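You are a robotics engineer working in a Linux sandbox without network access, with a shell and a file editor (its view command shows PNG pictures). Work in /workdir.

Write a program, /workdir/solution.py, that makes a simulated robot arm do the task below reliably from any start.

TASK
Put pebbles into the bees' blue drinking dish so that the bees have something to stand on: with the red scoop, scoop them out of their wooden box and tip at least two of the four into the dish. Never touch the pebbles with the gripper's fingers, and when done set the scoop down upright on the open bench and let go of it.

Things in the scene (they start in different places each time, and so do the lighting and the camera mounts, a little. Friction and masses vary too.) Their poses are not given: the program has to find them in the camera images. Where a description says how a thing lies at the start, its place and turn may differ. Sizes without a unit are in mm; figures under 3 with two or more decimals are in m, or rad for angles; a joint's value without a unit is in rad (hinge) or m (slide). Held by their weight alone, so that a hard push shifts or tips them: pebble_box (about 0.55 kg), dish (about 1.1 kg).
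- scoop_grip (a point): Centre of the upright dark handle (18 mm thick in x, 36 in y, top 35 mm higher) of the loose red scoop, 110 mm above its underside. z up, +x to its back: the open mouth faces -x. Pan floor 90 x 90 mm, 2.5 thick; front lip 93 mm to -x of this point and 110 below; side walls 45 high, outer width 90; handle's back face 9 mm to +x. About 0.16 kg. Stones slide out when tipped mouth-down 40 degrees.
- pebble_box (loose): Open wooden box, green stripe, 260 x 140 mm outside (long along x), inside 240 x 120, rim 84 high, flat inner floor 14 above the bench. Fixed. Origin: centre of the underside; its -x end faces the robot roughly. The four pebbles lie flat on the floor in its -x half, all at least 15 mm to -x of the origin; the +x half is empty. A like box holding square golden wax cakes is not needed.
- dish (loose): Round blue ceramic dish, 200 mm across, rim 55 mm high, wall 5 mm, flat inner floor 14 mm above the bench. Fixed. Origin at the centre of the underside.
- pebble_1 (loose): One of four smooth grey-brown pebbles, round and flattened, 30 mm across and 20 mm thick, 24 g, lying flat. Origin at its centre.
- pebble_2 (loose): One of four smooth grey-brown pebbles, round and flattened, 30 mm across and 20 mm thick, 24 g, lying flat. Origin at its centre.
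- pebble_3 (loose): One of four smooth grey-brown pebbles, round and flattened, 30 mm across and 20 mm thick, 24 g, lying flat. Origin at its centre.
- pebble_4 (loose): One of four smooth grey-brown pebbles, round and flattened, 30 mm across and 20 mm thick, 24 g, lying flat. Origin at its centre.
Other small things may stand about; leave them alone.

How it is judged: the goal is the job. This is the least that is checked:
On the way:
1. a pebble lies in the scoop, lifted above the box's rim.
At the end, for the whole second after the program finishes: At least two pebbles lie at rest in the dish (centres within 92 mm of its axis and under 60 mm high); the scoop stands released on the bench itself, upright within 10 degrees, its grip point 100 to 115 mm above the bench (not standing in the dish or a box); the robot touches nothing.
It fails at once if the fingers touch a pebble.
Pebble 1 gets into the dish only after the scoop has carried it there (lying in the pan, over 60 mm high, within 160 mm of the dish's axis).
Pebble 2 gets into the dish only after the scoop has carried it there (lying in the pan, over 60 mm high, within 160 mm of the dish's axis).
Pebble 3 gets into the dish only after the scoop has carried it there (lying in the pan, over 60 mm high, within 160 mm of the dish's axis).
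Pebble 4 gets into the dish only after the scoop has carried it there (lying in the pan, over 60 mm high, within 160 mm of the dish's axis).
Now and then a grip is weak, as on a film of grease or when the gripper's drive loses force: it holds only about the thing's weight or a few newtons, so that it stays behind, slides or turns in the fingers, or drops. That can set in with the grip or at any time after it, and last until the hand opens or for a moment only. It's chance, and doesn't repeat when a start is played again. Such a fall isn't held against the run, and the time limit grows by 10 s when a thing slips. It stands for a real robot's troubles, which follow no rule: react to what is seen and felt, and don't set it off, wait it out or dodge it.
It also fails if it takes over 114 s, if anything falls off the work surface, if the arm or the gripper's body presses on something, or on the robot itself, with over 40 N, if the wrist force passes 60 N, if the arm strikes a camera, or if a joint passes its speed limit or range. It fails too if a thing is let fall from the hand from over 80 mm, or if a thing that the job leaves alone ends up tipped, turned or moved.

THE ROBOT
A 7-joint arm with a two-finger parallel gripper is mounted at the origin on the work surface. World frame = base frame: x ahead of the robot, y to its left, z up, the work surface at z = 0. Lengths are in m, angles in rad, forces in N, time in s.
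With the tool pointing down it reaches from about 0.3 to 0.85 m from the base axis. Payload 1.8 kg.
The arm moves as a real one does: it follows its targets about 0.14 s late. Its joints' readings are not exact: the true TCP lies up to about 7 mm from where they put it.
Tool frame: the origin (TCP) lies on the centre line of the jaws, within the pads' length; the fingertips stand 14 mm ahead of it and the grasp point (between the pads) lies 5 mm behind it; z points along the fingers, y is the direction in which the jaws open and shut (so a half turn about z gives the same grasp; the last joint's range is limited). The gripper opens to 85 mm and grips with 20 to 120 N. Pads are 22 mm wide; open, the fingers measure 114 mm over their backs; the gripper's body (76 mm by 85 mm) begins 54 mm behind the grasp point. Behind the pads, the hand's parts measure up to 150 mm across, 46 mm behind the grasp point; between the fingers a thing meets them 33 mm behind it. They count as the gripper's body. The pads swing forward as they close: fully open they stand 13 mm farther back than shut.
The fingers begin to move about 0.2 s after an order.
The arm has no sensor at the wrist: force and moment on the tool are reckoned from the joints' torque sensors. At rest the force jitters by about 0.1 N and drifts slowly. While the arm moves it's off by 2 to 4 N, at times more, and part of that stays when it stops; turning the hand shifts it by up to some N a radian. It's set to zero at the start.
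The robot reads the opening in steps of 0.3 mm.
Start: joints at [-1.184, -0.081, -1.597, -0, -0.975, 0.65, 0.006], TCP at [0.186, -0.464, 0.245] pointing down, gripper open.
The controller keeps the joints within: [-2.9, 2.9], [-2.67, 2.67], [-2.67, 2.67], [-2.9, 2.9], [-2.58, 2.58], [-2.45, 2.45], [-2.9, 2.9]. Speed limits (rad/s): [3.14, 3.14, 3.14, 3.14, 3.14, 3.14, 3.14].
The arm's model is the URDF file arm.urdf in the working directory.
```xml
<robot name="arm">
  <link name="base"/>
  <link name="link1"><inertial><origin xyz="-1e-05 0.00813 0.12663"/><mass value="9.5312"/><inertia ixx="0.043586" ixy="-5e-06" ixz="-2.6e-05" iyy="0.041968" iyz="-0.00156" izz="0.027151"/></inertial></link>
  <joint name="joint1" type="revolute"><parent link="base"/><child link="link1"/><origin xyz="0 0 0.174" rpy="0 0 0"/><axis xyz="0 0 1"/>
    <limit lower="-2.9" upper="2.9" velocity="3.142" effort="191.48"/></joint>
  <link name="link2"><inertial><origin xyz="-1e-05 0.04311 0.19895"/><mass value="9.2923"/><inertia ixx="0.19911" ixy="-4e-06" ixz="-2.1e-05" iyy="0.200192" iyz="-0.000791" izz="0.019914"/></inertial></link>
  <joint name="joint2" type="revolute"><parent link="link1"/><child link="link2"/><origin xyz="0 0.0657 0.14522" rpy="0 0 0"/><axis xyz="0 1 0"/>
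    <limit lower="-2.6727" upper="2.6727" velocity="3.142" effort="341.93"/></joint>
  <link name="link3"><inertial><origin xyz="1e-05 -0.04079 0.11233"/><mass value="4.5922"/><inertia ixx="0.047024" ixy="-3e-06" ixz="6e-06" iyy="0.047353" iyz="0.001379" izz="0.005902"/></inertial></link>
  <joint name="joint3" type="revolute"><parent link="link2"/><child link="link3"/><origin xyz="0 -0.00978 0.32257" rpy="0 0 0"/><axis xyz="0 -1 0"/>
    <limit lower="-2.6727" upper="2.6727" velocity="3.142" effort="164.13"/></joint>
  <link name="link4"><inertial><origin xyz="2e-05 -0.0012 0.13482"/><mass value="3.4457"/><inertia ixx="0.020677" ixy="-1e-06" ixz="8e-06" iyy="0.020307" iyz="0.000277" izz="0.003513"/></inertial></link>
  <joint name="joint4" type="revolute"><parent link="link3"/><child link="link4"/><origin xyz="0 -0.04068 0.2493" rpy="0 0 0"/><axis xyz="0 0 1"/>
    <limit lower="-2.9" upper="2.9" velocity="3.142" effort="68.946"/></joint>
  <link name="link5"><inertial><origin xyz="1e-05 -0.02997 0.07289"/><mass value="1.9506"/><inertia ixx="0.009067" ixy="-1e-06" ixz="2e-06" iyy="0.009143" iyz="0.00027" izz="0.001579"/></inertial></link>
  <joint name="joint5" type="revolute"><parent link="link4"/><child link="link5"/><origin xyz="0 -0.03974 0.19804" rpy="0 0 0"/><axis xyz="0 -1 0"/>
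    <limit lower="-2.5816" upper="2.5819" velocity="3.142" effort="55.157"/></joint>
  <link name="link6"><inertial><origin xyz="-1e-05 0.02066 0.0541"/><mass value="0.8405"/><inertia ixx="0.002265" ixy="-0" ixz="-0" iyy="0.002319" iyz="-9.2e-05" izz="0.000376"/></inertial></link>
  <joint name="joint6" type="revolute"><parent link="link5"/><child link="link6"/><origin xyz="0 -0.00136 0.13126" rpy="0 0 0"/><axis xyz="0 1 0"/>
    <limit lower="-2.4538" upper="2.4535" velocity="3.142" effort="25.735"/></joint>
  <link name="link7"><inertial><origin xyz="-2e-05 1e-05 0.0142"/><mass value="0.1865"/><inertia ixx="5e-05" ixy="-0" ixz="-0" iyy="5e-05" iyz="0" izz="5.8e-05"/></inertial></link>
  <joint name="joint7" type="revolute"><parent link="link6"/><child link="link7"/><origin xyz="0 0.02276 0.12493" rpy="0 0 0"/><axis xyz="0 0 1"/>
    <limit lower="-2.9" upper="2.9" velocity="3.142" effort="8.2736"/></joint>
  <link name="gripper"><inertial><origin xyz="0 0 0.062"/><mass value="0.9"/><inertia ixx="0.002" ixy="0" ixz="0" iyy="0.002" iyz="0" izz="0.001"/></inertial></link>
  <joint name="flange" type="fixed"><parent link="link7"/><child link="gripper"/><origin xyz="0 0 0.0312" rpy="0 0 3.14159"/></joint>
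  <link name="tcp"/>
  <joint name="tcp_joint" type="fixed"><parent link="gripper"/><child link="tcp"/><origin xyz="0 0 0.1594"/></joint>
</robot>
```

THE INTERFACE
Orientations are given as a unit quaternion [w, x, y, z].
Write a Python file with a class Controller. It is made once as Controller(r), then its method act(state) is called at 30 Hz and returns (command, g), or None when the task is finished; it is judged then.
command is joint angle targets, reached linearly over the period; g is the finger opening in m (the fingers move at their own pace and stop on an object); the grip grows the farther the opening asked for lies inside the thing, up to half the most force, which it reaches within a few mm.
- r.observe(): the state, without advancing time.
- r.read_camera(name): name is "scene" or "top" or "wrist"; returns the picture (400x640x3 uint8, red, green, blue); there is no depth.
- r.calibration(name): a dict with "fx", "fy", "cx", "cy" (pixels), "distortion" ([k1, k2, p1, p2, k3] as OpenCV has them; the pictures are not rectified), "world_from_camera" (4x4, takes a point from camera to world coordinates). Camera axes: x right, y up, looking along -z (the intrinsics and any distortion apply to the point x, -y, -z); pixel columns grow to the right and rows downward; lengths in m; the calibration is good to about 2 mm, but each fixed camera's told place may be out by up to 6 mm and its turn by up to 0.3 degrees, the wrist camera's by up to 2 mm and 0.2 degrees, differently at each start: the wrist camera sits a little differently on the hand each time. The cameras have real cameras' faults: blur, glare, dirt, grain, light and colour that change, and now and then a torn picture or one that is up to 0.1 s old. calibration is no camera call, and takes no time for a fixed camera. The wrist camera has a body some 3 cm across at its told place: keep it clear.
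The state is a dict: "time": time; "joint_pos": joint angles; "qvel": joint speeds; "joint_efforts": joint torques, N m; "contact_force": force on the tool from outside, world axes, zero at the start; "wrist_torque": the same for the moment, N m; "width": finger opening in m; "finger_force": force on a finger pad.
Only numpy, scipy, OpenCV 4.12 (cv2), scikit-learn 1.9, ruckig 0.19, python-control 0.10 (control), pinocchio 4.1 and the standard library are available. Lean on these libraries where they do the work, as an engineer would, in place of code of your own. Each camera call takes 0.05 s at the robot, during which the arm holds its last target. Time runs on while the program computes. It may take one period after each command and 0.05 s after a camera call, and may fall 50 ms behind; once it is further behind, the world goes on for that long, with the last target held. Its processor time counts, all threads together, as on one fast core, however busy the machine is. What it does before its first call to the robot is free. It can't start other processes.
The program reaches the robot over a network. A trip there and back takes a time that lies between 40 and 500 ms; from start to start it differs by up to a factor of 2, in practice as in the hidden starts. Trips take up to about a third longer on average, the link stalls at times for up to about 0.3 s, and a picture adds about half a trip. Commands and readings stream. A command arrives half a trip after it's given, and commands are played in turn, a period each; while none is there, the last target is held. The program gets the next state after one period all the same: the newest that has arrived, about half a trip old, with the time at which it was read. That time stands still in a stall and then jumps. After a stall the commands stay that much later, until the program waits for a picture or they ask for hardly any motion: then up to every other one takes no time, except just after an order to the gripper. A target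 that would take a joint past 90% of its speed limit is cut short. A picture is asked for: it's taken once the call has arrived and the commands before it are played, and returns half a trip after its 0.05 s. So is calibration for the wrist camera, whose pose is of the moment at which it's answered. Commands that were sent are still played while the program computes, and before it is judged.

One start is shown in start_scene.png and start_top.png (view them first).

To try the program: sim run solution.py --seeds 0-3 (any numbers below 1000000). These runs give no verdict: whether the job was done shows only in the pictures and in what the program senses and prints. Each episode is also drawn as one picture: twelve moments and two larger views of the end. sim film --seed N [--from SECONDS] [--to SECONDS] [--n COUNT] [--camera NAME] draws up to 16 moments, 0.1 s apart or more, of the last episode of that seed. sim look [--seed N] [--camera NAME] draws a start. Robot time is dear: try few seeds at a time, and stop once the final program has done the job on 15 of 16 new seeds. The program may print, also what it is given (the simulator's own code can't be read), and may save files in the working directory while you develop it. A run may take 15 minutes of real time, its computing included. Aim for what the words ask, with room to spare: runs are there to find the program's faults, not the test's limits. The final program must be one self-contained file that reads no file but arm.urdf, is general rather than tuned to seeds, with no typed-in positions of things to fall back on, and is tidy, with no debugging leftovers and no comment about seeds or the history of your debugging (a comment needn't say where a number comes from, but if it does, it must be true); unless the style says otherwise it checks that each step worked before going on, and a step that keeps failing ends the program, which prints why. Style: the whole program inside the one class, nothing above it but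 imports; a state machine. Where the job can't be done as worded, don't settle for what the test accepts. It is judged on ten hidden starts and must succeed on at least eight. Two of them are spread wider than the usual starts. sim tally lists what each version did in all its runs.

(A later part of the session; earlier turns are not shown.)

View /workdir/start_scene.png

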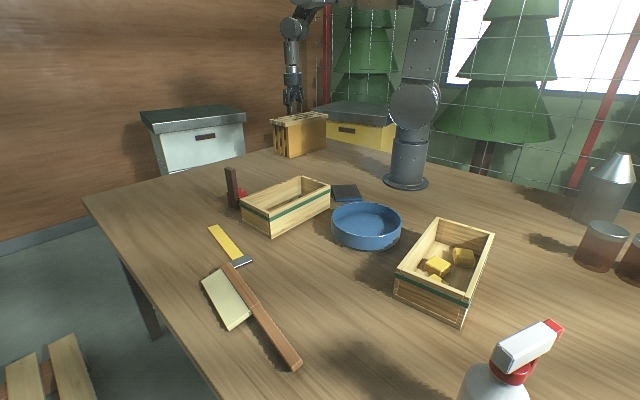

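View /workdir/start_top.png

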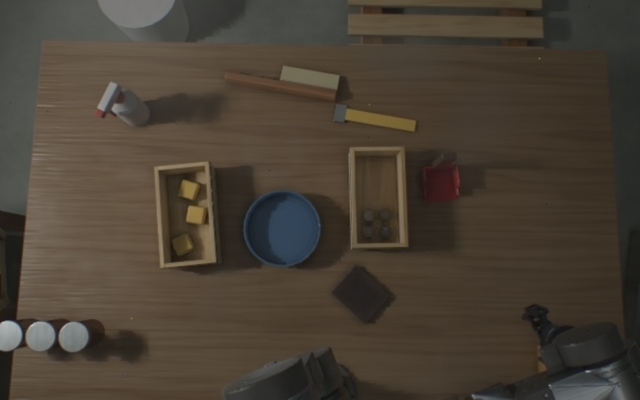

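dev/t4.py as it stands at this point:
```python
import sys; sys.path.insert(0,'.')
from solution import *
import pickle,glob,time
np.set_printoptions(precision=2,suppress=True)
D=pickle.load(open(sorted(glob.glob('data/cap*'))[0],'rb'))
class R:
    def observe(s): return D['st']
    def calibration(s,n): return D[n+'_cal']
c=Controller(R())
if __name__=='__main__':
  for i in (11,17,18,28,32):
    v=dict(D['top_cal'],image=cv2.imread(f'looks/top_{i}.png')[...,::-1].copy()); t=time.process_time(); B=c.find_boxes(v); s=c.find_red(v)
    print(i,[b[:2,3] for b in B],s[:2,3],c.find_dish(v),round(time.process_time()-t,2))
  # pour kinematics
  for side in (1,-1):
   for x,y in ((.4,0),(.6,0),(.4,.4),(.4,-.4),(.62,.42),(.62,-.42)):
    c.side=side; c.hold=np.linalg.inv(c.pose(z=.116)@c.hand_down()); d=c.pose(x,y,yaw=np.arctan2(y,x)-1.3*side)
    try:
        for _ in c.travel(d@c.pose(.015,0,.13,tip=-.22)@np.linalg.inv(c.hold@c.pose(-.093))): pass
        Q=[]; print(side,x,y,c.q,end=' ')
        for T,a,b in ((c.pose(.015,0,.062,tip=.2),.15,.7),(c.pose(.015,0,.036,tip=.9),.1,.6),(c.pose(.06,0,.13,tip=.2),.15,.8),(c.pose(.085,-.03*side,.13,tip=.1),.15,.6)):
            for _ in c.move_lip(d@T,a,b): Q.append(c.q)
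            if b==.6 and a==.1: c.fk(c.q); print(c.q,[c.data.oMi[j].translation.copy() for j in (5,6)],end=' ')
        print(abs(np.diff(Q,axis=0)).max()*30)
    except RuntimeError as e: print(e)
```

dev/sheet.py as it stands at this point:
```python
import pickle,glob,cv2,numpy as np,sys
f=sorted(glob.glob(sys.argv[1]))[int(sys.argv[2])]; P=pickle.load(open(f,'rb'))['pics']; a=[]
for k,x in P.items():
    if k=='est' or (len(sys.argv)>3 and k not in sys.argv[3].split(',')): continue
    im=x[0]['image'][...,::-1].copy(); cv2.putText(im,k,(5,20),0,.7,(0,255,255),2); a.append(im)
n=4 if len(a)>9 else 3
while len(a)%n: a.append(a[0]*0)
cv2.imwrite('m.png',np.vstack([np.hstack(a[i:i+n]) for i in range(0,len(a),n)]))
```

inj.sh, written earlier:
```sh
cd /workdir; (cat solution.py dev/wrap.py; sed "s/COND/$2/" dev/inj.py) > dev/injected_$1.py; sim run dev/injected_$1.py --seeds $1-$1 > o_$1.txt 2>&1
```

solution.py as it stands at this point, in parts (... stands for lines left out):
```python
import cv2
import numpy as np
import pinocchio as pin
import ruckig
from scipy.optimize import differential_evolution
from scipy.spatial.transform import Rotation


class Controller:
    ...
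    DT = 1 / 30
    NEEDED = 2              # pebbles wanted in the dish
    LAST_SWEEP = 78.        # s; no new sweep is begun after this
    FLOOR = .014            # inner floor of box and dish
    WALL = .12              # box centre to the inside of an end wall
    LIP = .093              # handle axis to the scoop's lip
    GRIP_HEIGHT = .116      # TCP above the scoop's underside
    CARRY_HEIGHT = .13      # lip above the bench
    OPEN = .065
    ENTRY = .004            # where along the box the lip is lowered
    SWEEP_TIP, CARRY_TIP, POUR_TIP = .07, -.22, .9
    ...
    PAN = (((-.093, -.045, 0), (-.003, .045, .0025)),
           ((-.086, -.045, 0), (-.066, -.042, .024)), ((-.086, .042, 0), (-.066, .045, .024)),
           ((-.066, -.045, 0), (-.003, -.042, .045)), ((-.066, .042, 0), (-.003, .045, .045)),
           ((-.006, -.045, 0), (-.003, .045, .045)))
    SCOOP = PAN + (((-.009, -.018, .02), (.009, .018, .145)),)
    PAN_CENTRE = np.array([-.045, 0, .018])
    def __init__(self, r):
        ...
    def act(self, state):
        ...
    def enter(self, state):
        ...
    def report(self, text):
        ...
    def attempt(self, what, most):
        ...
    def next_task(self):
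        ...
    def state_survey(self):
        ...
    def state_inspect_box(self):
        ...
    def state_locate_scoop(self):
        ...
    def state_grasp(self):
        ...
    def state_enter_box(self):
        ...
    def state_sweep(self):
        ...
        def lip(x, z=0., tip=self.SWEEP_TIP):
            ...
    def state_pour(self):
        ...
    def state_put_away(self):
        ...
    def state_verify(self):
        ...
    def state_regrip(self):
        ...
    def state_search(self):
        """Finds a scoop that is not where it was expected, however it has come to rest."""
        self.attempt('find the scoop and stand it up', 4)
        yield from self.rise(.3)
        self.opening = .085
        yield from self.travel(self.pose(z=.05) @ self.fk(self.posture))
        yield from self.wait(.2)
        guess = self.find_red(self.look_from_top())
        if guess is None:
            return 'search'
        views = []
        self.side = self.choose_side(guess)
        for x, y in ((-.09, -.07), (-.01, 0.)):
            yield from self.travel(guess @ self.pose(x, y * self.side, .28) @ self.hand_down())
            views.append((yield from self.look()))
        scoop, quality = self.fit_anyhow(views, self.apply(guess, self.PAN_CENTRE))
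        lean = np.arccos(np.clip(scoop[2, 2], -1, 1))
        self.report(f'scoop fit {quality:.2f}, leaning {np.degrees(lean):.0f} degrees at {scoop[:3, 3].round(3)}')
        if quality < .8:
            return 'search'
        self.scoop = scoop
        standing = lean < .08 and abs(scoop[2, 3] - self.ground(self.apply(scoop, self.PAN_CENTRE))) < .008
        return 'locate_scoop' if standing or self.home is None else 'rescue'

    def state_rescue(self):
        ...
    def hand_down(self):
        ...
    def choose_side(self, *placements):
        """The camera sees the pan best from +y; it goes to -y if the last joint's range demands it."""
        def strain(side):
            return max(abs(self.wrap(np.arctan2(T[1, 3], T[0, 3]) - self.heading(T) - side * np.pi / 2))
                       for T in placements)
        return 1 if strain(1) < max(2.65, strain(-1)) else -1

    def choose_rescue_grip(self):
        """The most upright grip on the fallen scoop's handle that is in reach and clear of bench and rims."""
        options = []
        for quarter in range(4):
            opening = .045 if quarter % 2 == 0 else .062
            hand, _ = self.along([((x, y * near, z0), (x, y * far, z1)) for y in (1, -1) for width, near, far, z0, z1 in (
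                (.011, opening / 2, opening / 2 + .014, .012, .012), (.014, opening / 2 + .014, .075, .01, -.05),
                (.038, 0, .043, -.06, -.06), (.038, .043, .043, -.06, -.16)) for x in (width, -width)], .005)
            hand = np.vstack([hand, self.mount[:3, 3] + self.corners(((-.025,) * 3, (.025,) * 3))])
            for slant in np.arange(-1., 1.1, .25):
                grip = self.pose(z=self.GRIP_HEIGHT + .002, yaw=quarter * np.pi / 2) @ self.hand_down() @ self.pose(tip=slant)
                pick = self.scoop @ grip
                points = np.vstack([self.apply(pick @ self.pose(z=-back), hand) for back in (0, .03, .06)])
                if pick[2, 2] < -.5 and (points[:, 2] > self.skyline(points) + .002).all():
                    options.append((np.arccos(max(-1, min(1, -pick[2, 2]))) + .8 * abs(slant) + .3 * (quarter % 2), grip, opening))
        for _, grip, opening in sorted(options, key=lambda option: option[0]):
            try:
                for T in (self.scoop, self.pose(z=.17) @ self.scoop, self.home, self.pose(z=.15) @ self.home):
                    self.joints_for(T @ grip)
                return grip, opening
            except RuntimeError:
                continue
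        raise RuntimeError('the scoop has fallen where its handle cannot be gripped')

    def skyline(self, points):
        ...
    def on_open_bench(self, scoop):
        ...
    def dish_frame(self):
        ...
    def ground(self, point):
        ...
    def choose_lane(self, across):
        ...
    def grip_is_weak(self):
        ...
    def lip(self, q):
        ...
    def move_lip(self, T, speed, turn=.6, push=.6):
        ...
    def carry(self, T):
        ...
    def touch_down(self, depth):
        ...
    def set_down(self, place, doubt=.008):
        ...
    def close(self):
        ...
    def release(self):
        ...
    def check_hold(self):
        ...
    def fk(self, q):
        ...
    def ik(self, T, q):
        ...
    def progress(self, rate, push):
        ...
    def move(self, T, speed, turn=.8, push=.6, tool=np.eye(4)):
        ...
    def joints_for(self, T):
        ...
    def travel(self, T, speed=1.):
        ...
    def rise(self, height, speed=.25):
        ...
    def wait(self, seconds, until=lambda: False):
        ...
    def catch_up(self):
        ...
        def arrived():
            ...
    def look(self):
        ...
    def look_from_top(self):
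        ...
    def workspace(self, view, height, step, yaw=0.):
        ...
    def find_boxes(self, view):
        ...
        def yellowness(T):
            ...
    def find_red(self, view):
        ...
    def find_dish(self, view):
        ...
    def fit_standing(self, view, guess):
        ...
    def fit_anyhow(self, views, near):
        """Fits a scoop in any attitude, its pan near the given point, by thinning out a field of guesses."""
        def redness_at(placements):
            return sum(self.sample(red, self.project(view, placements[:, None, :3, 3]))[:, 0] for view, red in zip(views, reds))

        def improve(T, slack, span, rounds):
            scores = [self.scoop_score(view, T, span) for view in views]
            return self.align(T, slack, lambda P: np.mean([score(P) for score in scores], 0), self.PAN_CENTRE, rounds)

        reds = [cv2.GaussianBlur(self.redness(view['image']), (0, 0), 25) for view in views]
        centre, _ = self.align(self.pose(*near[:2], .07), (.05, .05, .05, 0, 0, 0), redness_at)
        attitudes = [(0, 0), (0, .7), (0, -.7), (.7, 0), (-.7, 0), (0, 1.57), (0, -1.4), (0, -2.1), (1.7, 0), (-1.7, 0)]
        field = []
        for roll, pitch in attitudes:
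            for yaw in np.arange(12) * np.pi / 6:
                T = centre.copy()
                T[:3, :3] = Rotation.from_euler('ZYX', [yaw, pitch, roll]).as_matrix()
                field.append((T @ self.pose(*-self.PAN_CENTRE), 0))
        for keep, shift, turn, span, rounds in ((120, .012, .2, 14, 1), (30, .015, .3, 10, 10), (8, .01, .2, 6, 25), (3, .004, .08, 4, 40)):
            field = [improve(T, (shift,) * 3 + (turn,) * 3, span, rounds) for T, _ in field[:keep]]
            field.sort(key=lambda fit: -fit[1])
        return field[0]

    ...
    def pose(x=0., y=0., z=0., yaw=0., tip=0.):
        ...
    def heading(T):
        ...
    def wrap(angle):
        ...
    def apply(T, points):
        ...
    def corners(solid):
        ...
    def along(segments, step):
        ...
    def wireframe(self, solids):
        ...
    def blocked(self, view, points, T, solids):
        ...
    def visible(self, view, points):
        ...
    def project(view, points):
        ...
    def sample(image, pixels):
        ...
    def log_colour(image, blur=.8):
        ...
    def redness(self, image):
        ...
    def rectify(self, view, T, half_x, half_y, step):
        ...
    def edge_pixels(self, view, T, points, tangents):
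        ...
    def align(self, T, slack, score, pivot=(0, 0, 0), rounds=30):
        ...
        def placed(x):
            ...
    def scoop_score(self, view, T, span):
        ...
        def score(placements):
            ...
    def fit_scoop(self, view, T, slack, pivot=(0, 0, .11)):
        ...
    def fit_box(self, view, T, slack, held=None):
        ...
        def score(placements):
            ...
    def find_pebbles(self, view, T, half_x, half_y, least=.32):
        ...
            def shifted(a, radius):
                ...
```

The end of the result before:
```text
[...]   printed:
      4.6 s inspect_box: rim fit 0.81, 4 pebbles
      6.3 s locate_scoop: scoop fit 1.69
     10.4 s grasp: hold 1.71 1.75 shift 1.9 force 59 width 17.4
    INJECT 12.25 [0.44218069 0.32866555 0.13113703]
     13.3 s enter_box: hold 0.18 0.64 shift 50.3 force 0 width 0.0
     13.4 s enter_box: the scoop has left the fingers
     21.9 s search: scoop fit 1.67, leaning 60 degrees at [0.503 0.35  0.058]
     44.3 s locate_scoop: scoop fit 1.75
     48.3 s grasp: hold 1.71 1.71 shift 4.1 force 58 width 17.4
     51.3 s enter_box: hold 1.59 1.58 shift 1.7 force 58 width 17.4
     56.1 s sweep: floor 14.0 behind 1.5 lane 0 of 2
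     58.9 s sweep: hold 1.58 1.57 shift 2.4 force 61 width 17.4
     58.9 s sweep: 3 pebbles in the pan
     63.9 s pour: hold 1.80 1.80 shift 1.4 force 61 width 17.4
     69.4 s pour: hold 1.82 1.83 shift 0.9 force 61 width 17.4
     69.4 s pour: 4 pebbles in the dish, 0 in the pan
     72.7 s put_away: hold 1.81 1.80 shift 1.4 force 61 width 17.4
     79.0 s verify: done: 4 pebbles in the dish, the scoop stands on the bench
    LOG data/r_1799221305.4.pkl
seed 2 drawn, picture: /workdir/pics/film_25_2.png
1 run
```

```bash
cd /workdir; cat > dev/t7.py <<'E'
import sys; sys.path.insert(0,'.'); sys.path.insert(0,'dev')
from t4 import *
rows=[]
for f in sys.argv[1:]:
    D=pickle.load(open(f,'rb')); P=[(k,x) for k,x in D['pics'].items() if 'search' in k][:3]; top=P[0][1][0]; views=[P[1][1][0],P[2][1][0]]
    g=c.find_red(top); t=time.process_time(); T,q=c.fit_anyhow(views,c.apply(g,c.PAN_CENTRE)); print(q,T[:3,3],np.degrees(np.arccos(T[2,2])),time.process_time()-t); row=[top['image'][...,::-1]]
    for v in views:
        im=v['image'][...,::-1].copy(); w=c.apply(T,c.edges[0]); w=w[~c.blocked(v,w,T,c.SCOOP)]
        for p in c.project(v,w): cv2.circle(im,tuple(p.round().astype(int)),0,(0,255,0),-1)
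        row.append(im)
    rows.append(np.hstack(row))
cv2.imwrite('m.png',np.vstack(rows))
E
python dev/t7.py data/r_1799220977.7.pkl data/r_1799221305.4.pkl; sim film --seed 2 --from 12 --to 44 --n 16
```

View /workdir/m.png

```text
1.0065864717298887 [0.39 0.37 0.04] 86.3793500492236 13.851133459
1.6671582554420703 [0.5  0.35 0.06] 60.352786078069755 12.817616543000002
picture: /workdir/pics/part_0_2.png
```

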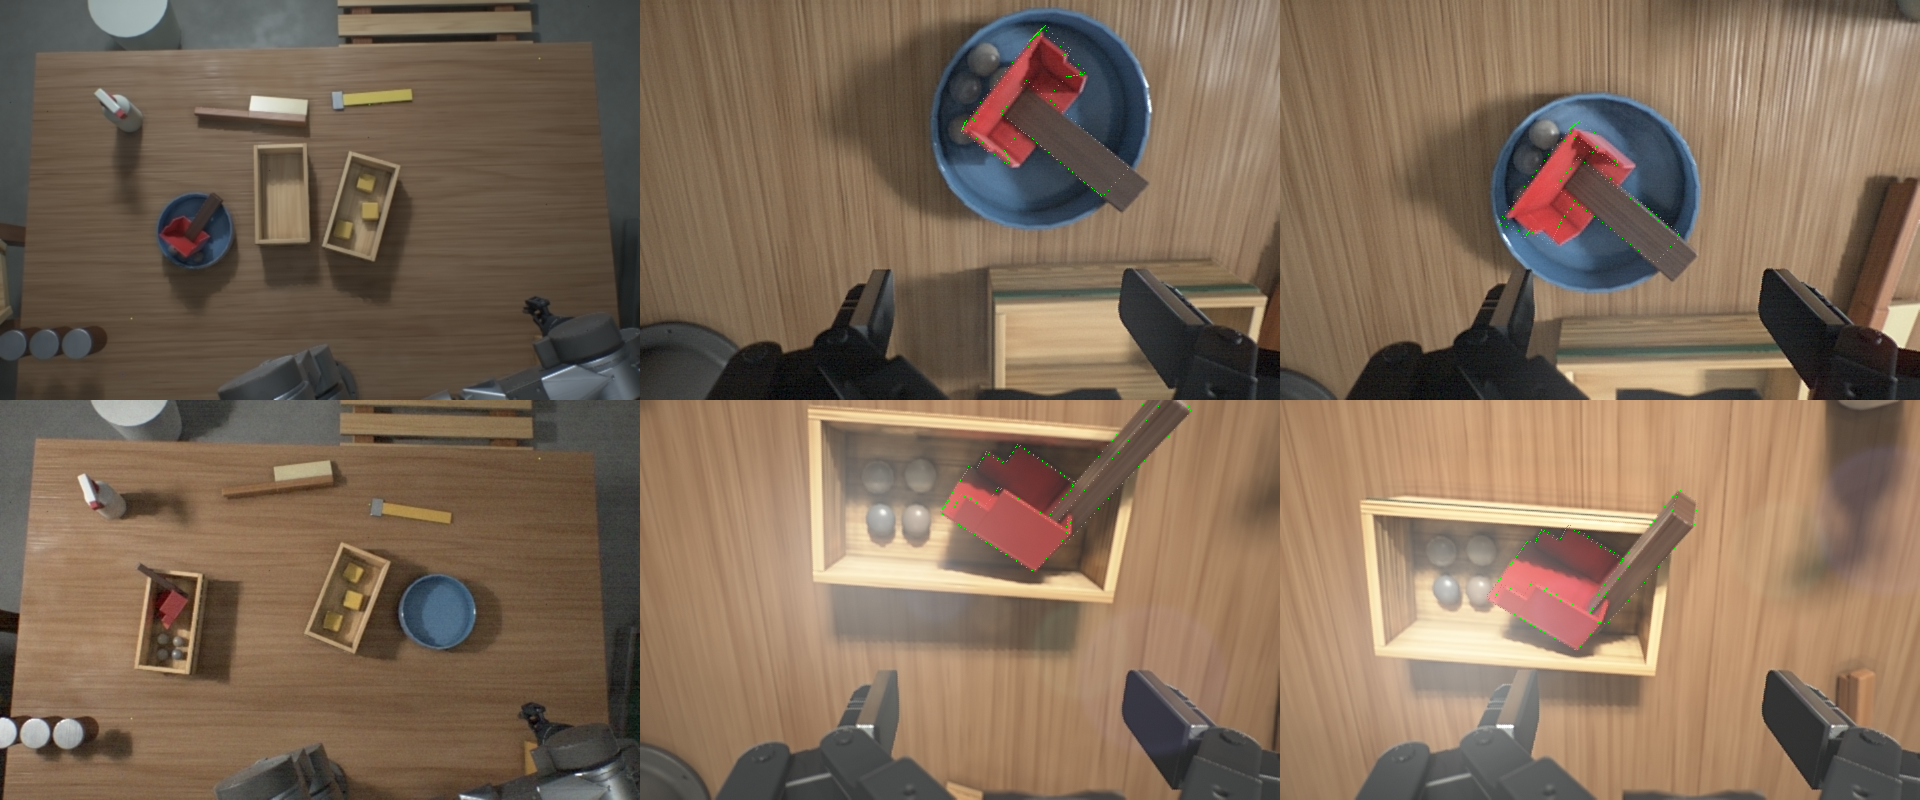

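```bash
cd /workdir; python - <<'E'
s=open('solution.py').read()
def rep(a,b):
    global s
    assert s.count(a)==1,a
    s=s.replace(a,b)
def between(a,b,new):
    global s
    i=s.index(a); j=s.index(b,i); s=s[:i]+new+s[j:]
between("        attitudes = [","        field = []","""        attitudes = [(0, pitch) for pitch in (0, .6, 1.2, 1.7, -.7, -1.4, -2.1)]
        attitudes += [(roll, 0) for roll in (.6, 1.2, 1.8, -.6, -1.2, -1.8)]
""")
between("        for keep, shift, turn","            field = [improve","""        for keep, shift, turn, span, rounds in ((len(field), .015, .25, 14, 3), (32, .02, .3, 10, 12), (12, .02, .3, 8, 25),
                                                (5, .01, .15, 6, 30), (2, .004, .06, 4, 30)):
""")
between("    def choose_rescue_grip","        for _, grip, opening in sorted",'''    def hand_points(self, opening):
        """Points, in the tool frame, on the outline of the fingers, the gripper's body and the camera."""
        inner, outer = opening / 2, opening / 2 + .014
        lines = (((.011, inner, .012), (.011, outer, .012)), ((.014, outer, .01), (.014, .075, -.05)),
                 ((.038, 0, -.06), (.038, .043, -.06)), ((.038, .043, -.06), (.038, .043, -.16)))
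        points, _ = self.along([np.multiply(line, (x, y, 1)) for line in lines for x in (1, -1) for y in (1, -1)], .005)
        return np.vstack([points, self.mount[:3, 3] + self.corners(((-.025,) * 3, (.025,) * 3))])

    def choose_rescue_grip(self):
        """The most upright grip on the fallen scoop's handle that is in reach and clear of bench and rims."""
        options = []
        for quarter, slant, height in itertools.product(range(4), np.arange(-1., 1.1, .25), (.118, .13, .106)):
            opening, half_breadth = (.062, .009) if quarter % 2 else (.045, .018)
            if (.145 - height) * np.cos(slant) + half_breadth * abs(np.sin(slant)) > .033:
                continue    # the handle's end would meet the palm
            grip = self.pose(z=height, yaw=quarter * np.pi / 2) @ self.hand_down() @ self.pose(tip=slant)
            pick, hand = self.scoop @ grip, self.hand_points(opening)
            points = np.vstack([self.apply(pick @ self.pose(z=-back), hand) for back in (0, .03, .06)])
            tilt = np.arccos(np.clip(-pick[2, 2], -1, 1))
            if tilt < 1.1 and (points[:, 2] > self.skyline(points) + .002).all():
                options.append((tilt + .8 * abs(slant) + .3 * (quarter % 2) + 10 * abs(height - .118), grip, opening))
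''')
rep("import cv2\n","import itertools\n\nimport cv2\n")
rep("        if quality < .8:\n            return 'search'","        if quality < 1.15:\n            return 'search'")
open('solution.py','w').write(s)
E
cat >> dev/t7.py <<'E'
E
sed -i "s/^    for v in views:/    o=P[2][1][3]; c.dish=o['dish']; c.box=o['box']; c.boxes=c.find_boxes(list(D['pics'].values())[0][0]); c.scoop=T; c.home=[x[3]['scoop'] for k,x in D['pics'].items() if 'grasp' in k][0]\n    try: gg,op=c.choose_rescue_grip(); print(op,(T@gg)[:3,2],gg[:3,2:].T)\n    except RuntimeError as e: print(e)\n    for v in views:/" dev/t7.py; python dev/t7.py data/r_1799220977.7.pkl data/r_1799221305.4.pkl
```

```text
1.8832338289510184 [0.41 0.35 0.02] 69.70062728384319 26.665586168
the scoop has fallen where its handle cannot be gripped
1.6896907939396133 [0.5  0.35 0.06] 60.34642478918998 24.753479492000004
0.045 [-0.   -0.06 -1.  ] [[ 0.    0.84 -0.54]
 [ 0.    0.    0.12]]
```

```bash
cd /workdir; cat > dev/t8.py <<'E'
import sys; sys.path.insert(0,'.'); sys.path.insert(0,'dev')
from t4 import *
import os,itertools
D=pickle.load(open(sys.argv[1],'rb')); P=[(k,x) for k,x in D['pics'].items() if 'search' in k][:3]; views=[P[1][1][0],P[2][1][0]]
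fn=sys.argv[1]+'.npy'
if not os.path.exists(fn): np.save(fn,c.fit_anyhow(views,c.apply(c.find_red(P[0][1][0]),c.PAN_CENTRE))[0])
T=np.load(fn); o=P[2][1][3]; c.dish=o['dish']; c.box=o['box']; c.boxes=c.find_boxes(list(D['pics'].values())[0][0]); c.scoop=T; c.home=[x[3]['scoop'] for k,x in D['pics'].items() if 'grasp' in k][0]
print(T, np.linalg.norm(c.apply(T,[0,0,.118])[:2]-c.dish),c.apply(T,[0,0,.118]))
for quarter, slant, height in itertools.product(range(4), np.arange(-1., 1.1, .25), (.118, .13)):
    grip = c.pose(z=height, yaw=quarter * np.pi / 2) @ c.hand_down() @ c.pose(tip=slant); pick=T@grip; hand=c.hand_points(.062 if quarter%2 else .045)
    pts=c.apply(pick,hand); cl=pts[:,2]-c.skyline(pts); tilt=np.arccos(-pick[2,2])
    if tilt<1.1:
        r=[]
        for X in (T,c.pose(z=.17)@T,c.home,c.pose(z=.15)@c.home):
            try: c.joints_for(X@grip); r.append(1)
            except RuntimeError: r.append(0)
        print(quarter,slant,height,round(tilt,2),round(cl.min()*1e3,1),hand[cl.argmin()]*1e3,r)
E
python dev/t8.py data/r_1799220977.7.pkl
```

```text
[[ 0.28  0.61  0.74  0.41]
 [-0.2   0.79 -0.58  0.35]
 [-0.94  0.02  0.35  0.02]
 [ 0.    0.    0.    1.  ]] 0.08812864746655716 [0.5  0.29 0.06]
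1 0.25 0.118 0.97 -9.0 [-14.   -46.15   7.69] [1, 1, 1, 1]
1 0.25 0.13 0.97 -4.8 [-14.   -46.15   7.69] [1, 1, 1, 1]
1 0.5 0.118 0.72 -9.3 [-11.   -42.67  12.  ] [1, 1, 1, 1]
1 0.5 0.13 0.72 -5.1 [-11.   -42.67  12.  ] [1, 1, 1, 1]
1 0.75 0.118 0.47 -8.7 [-11.   -42.67  12.  ] [1, 1, 1, 1]
1 0.75 0.13 0.47 -4.5 [-11. -38.  12.] [1, 1, 1, 1]
1 1.0 0.118 0.22 -7.1 [-11.   -42.67  12.  ] [1, 1, 1, 1]
1 1.0 0.13 0.22 1.8 [ 11.   -42.67  12.  ] [1, 1, 1, 1]
3 -1.0 0.118 0.22 -7.1 [11.   42.67 12.  ] [1, 1, 1, 1]
3 -1.0 0.13 0.22 1.8 [-11.    42.67  12.  ] [1, 1, 1, 1]
3 -0.75 0.118 0.47 -8.7 [11.   42.67 12.  ] [1, 1, 1, 1]
3 -0.75 0.13 0.47 -4.5 [11. 38. 12.] [1, 1, 1, 1]
3 -0.5 0.118 0.72 -9.3 [11.   42.67 12.  ] [1, 1, 1, 1]
3 -0.5 0.13 0.72 -5.1 [11.   42.67 12.  ] [1, 1, 1, 1]
3 -0.25 0.118 0.97 -15.9 [ 100.3     1.76 -154.91] [1, 1, 1, 1]
3 -0.25 0.13 0.97 -11.7 [ 100.3     1.76 -154.91] [1, 1, 1, 1]
```

```bash
cd /workdir; python - <<'E'
s=open('solution.py').read()
def rep(a,b):
    global s
    assert s.count(a)==1,a
    s=s.replace(a,b)
rep("for quarter, slant, height in itertools.product(range(4), np.arange(-1., 1.1, .25), (.118, .13, .106)):","for quarter, slant, height, shallow in itertools.product(range(4), np.arange(-1., 1.1, .25),\n                                                                 (.118, .128, .106), (0, .006, .011)):")
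rep("abs(np.sin(slant)) > .033:","abs(np.sin(slant)) - shallow > .033:")
rep("""@ self.hand_down() @ self.pose(tip=slant)
""","""@ self.hand_down()
            grip = grip @ self.pose(tip=slant) @ self.pose(z=-shallow)
""")
rep("options.append((tilt + .8 * abs(slant) + .3 * (quarter % 2) + 10 * abs(height - .118), grip, opening))","cost = tilt ** 2 + slant ** 2 + .3 * (quarter % 2) + 10 * abs(height - .118) + 40 * shallow\n                options.append((cost, grip, opening))")
open('solution.py','w').write(s)
E
(bash dev/inj.sh 1 "s.state=='pour' and lip[2,0]>.7" &  bash dev/inj.sh 3 "s.state=='put_away' and lip[2,3]<.09" & bash dev/inj.sh 4 "s.state=='pour' and lip[2,3]>.09" & wait); cat o_1.txt o_3.txt o_4.txt | grep -v ": hold"
```

```text
seed 1: ran (98.04 s, 8.57 s of it while the program computed)
  peaks (forces smoothed over 0.04 s; joint_speed as a share of its limit): {'wrist_N': 14.39, 'joint_speed': 0.35}
  printed:
      4.2 s inspect_box: rim fit 0.88, 4 pebbles
      6.3 s locate_scoop: scoop fit 1.68
     19.3 s sweep: floor 13.9 behind 1.9 lane 0 of 4
     22.2 s sweep: 3 pebbles in the pan
    INJECT 27.5833 [0.43613426 0.32818186 0.04013411]
     28.6 s pour: the scoop has left the fingers
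     38.1 s search: scoop fit 1.78, leaning 40 degrees at [0.467 0.297 0.019]
     60.6 s locate_scoop: scoop fit 1.77
     73.7 s sweep: floor 19.2 behind 0.3 lane 0 of 0
     76.6 s sweep: 1 pebbles in the pan
     87.1 s pour: 4 pebbles in the dish, 0 in the pan
     96.5 s verify: done: 4 pebbles in the dish, the scoop stands on the bench
    LOG data/r_1799221895.0.pkl
seed 1 drawn, picture: /workdir/pics/film_26_1.png
1 run
seed 3: ran (55.49 s, 8.17 s of it while the program computed)
  peaks (forces smoothed over 0.04 s; joint_speed as a share of its limit): {'wrist_N': 15.7, 'joint_speed': 0.38}
  printed:
      4.7 s inspect_box: rim fit 0.87, 4 pebbles
      6.5 s locate_scoop: scoop fit 1.63
     20.1 s sweep: floor 14.2 behind 1.0 lane -1 of 4
     23.1 s sweep: 4 pebbles in the pan
     33.7 s pour: 4 pebbles in the dish, 0 in the pan
    INJECT 37.5083 [0.44844681 0.05124714 0.08880556]
     38.6 s put_away: the scoop has left the fingers
     47.0 s search: scoop fit 1.93, leaning 90 degrees at [0.602 0.086 0.011]
     47.0 s rescue: giving up: the scoop has fallen where its handle cannot be gripped
    LOG data/r_1799221720.4.pkl
seed 3 drawn, picture: /workdir/pics/film_27_3.png
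1 run
seed 4: ran (63.94 s, 7.87 s of it while the program computed)
  peaks (forces smoothed over 0.04 s; joint_speed as a share of its limit): {'wrist_N': 15.36, 'joint_speed': 0.33}
  printed:
      4.5 s inspect_box: rim fit 0.84, 4 pebbles
      6.2 s locate_scoop: scoop fit 1.64
     18.1 s sweep: floor 14.0 behind 1.7 lane 0 of 4
     20.8 s sweep: 4 pebbles in the pan
    INJECT 21.3417 [0.36347642 0.36969778 0.09202213]
     22.3 s pour: the scoop has left the fingers
     30.7 s search: scoop fit 1.45, leaning 1 degrees at [0.439 0.371 0.016]
     38.4 s locate_scoop: scoop fit 1.39
     53.1 s pour: 3 pebbles in the dish, 0 in the pan
     62.5 s verify: done: 3 pebbles in the dish, the scoop stands on the bench
    LOG data/r_1799221762.7.pkl
seed 4 drawn, picture: /workdir/pics/film_28_4.png
1 run
```

```bash
cd /workdir; python dev/t8.py data/r_1799221720.4.pkl;  python dev/sheet.py data/r_1799221762.7.pkl 0; cp m.png m2.png; python dev/sheet.py data/r_1799221720.4.pkl 0;  cp m.png m3.png; python dev/sheet.py data/r_1799221895.0.pkl 0; python -c "
import cv2,numpy as np
a=cv2.imread('m3.png')[-800:]; b=cv2.imread('m2.png')[800:]; c=cv2.imread('m.png')[800:]; cv2.imwrite('m2.png',cv2.resize(np.vstack([a,b]),None,fx=.7,fy=.7)); cv2.imwrite('m.png',cv2.resize(c,None,fx=.7,fy=.7))"
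```

View /workdir/m2.png

View /workdir/m.png

```text
[[ 0.01 -0.9   0.43  0.6 ]
 [ 0.    0.43  0.9   0.09]
 [-1.   -0.01  0.01  0.01]
 [ 0.    0.    0.    1.  ]] 0.6046067056451225 [0.65 0.19 0.01]
1 0.5 0.118 1.06 -83.6 [-14.    50.77  -1.54] [1, 1, 0, 0]
1 0.5 0.13 1.06 -88.0 [-14.    46.15   7.69] [0, 1, 0, 0]
1 0.75 0.118 0.81 -84.4 [-14.    48.46   3.08] [1, 1, 0, 0]
1 0.75 0.13 0.81 -88.2 [-11.    42.67  12.  ] [1, 1, 0, 0]
1 1.0 0.118 0.56 -86.1 [-14.    46.15   7.69] [1, 1, 0, 0]
1 1.0 0.13 0.56 -88.0 [-11.    42.67  12.  ] [1, 1, 0, 0]
3 -1.0 0.118 0.56 -86.1 [ 14.   -46.15   7.69] [1, 1, 0, 1]
3 -1.0 0.13 0.56 -88.0 [ 11.   -42.67  12.  ] [1, 1, 0, 1]
3 -0.75 0.118 0.81 -84.4 [ 14.   -48.46   3.08] [1, 1, 1, 1]
3 -0.75 0.13 0.81 -88.2 [ 11.   -42.67  12.  ] [1, 1, 1, 1]
3 -0.5 0.118 1.06 -83.6 [ 14.   -50.77  -1.54] [1, 1, 1, 1]
3 -0.5 0.13 1.06 -88.0 [ 14.   -46.15   7.69] [0, 1, 1, 1]
```

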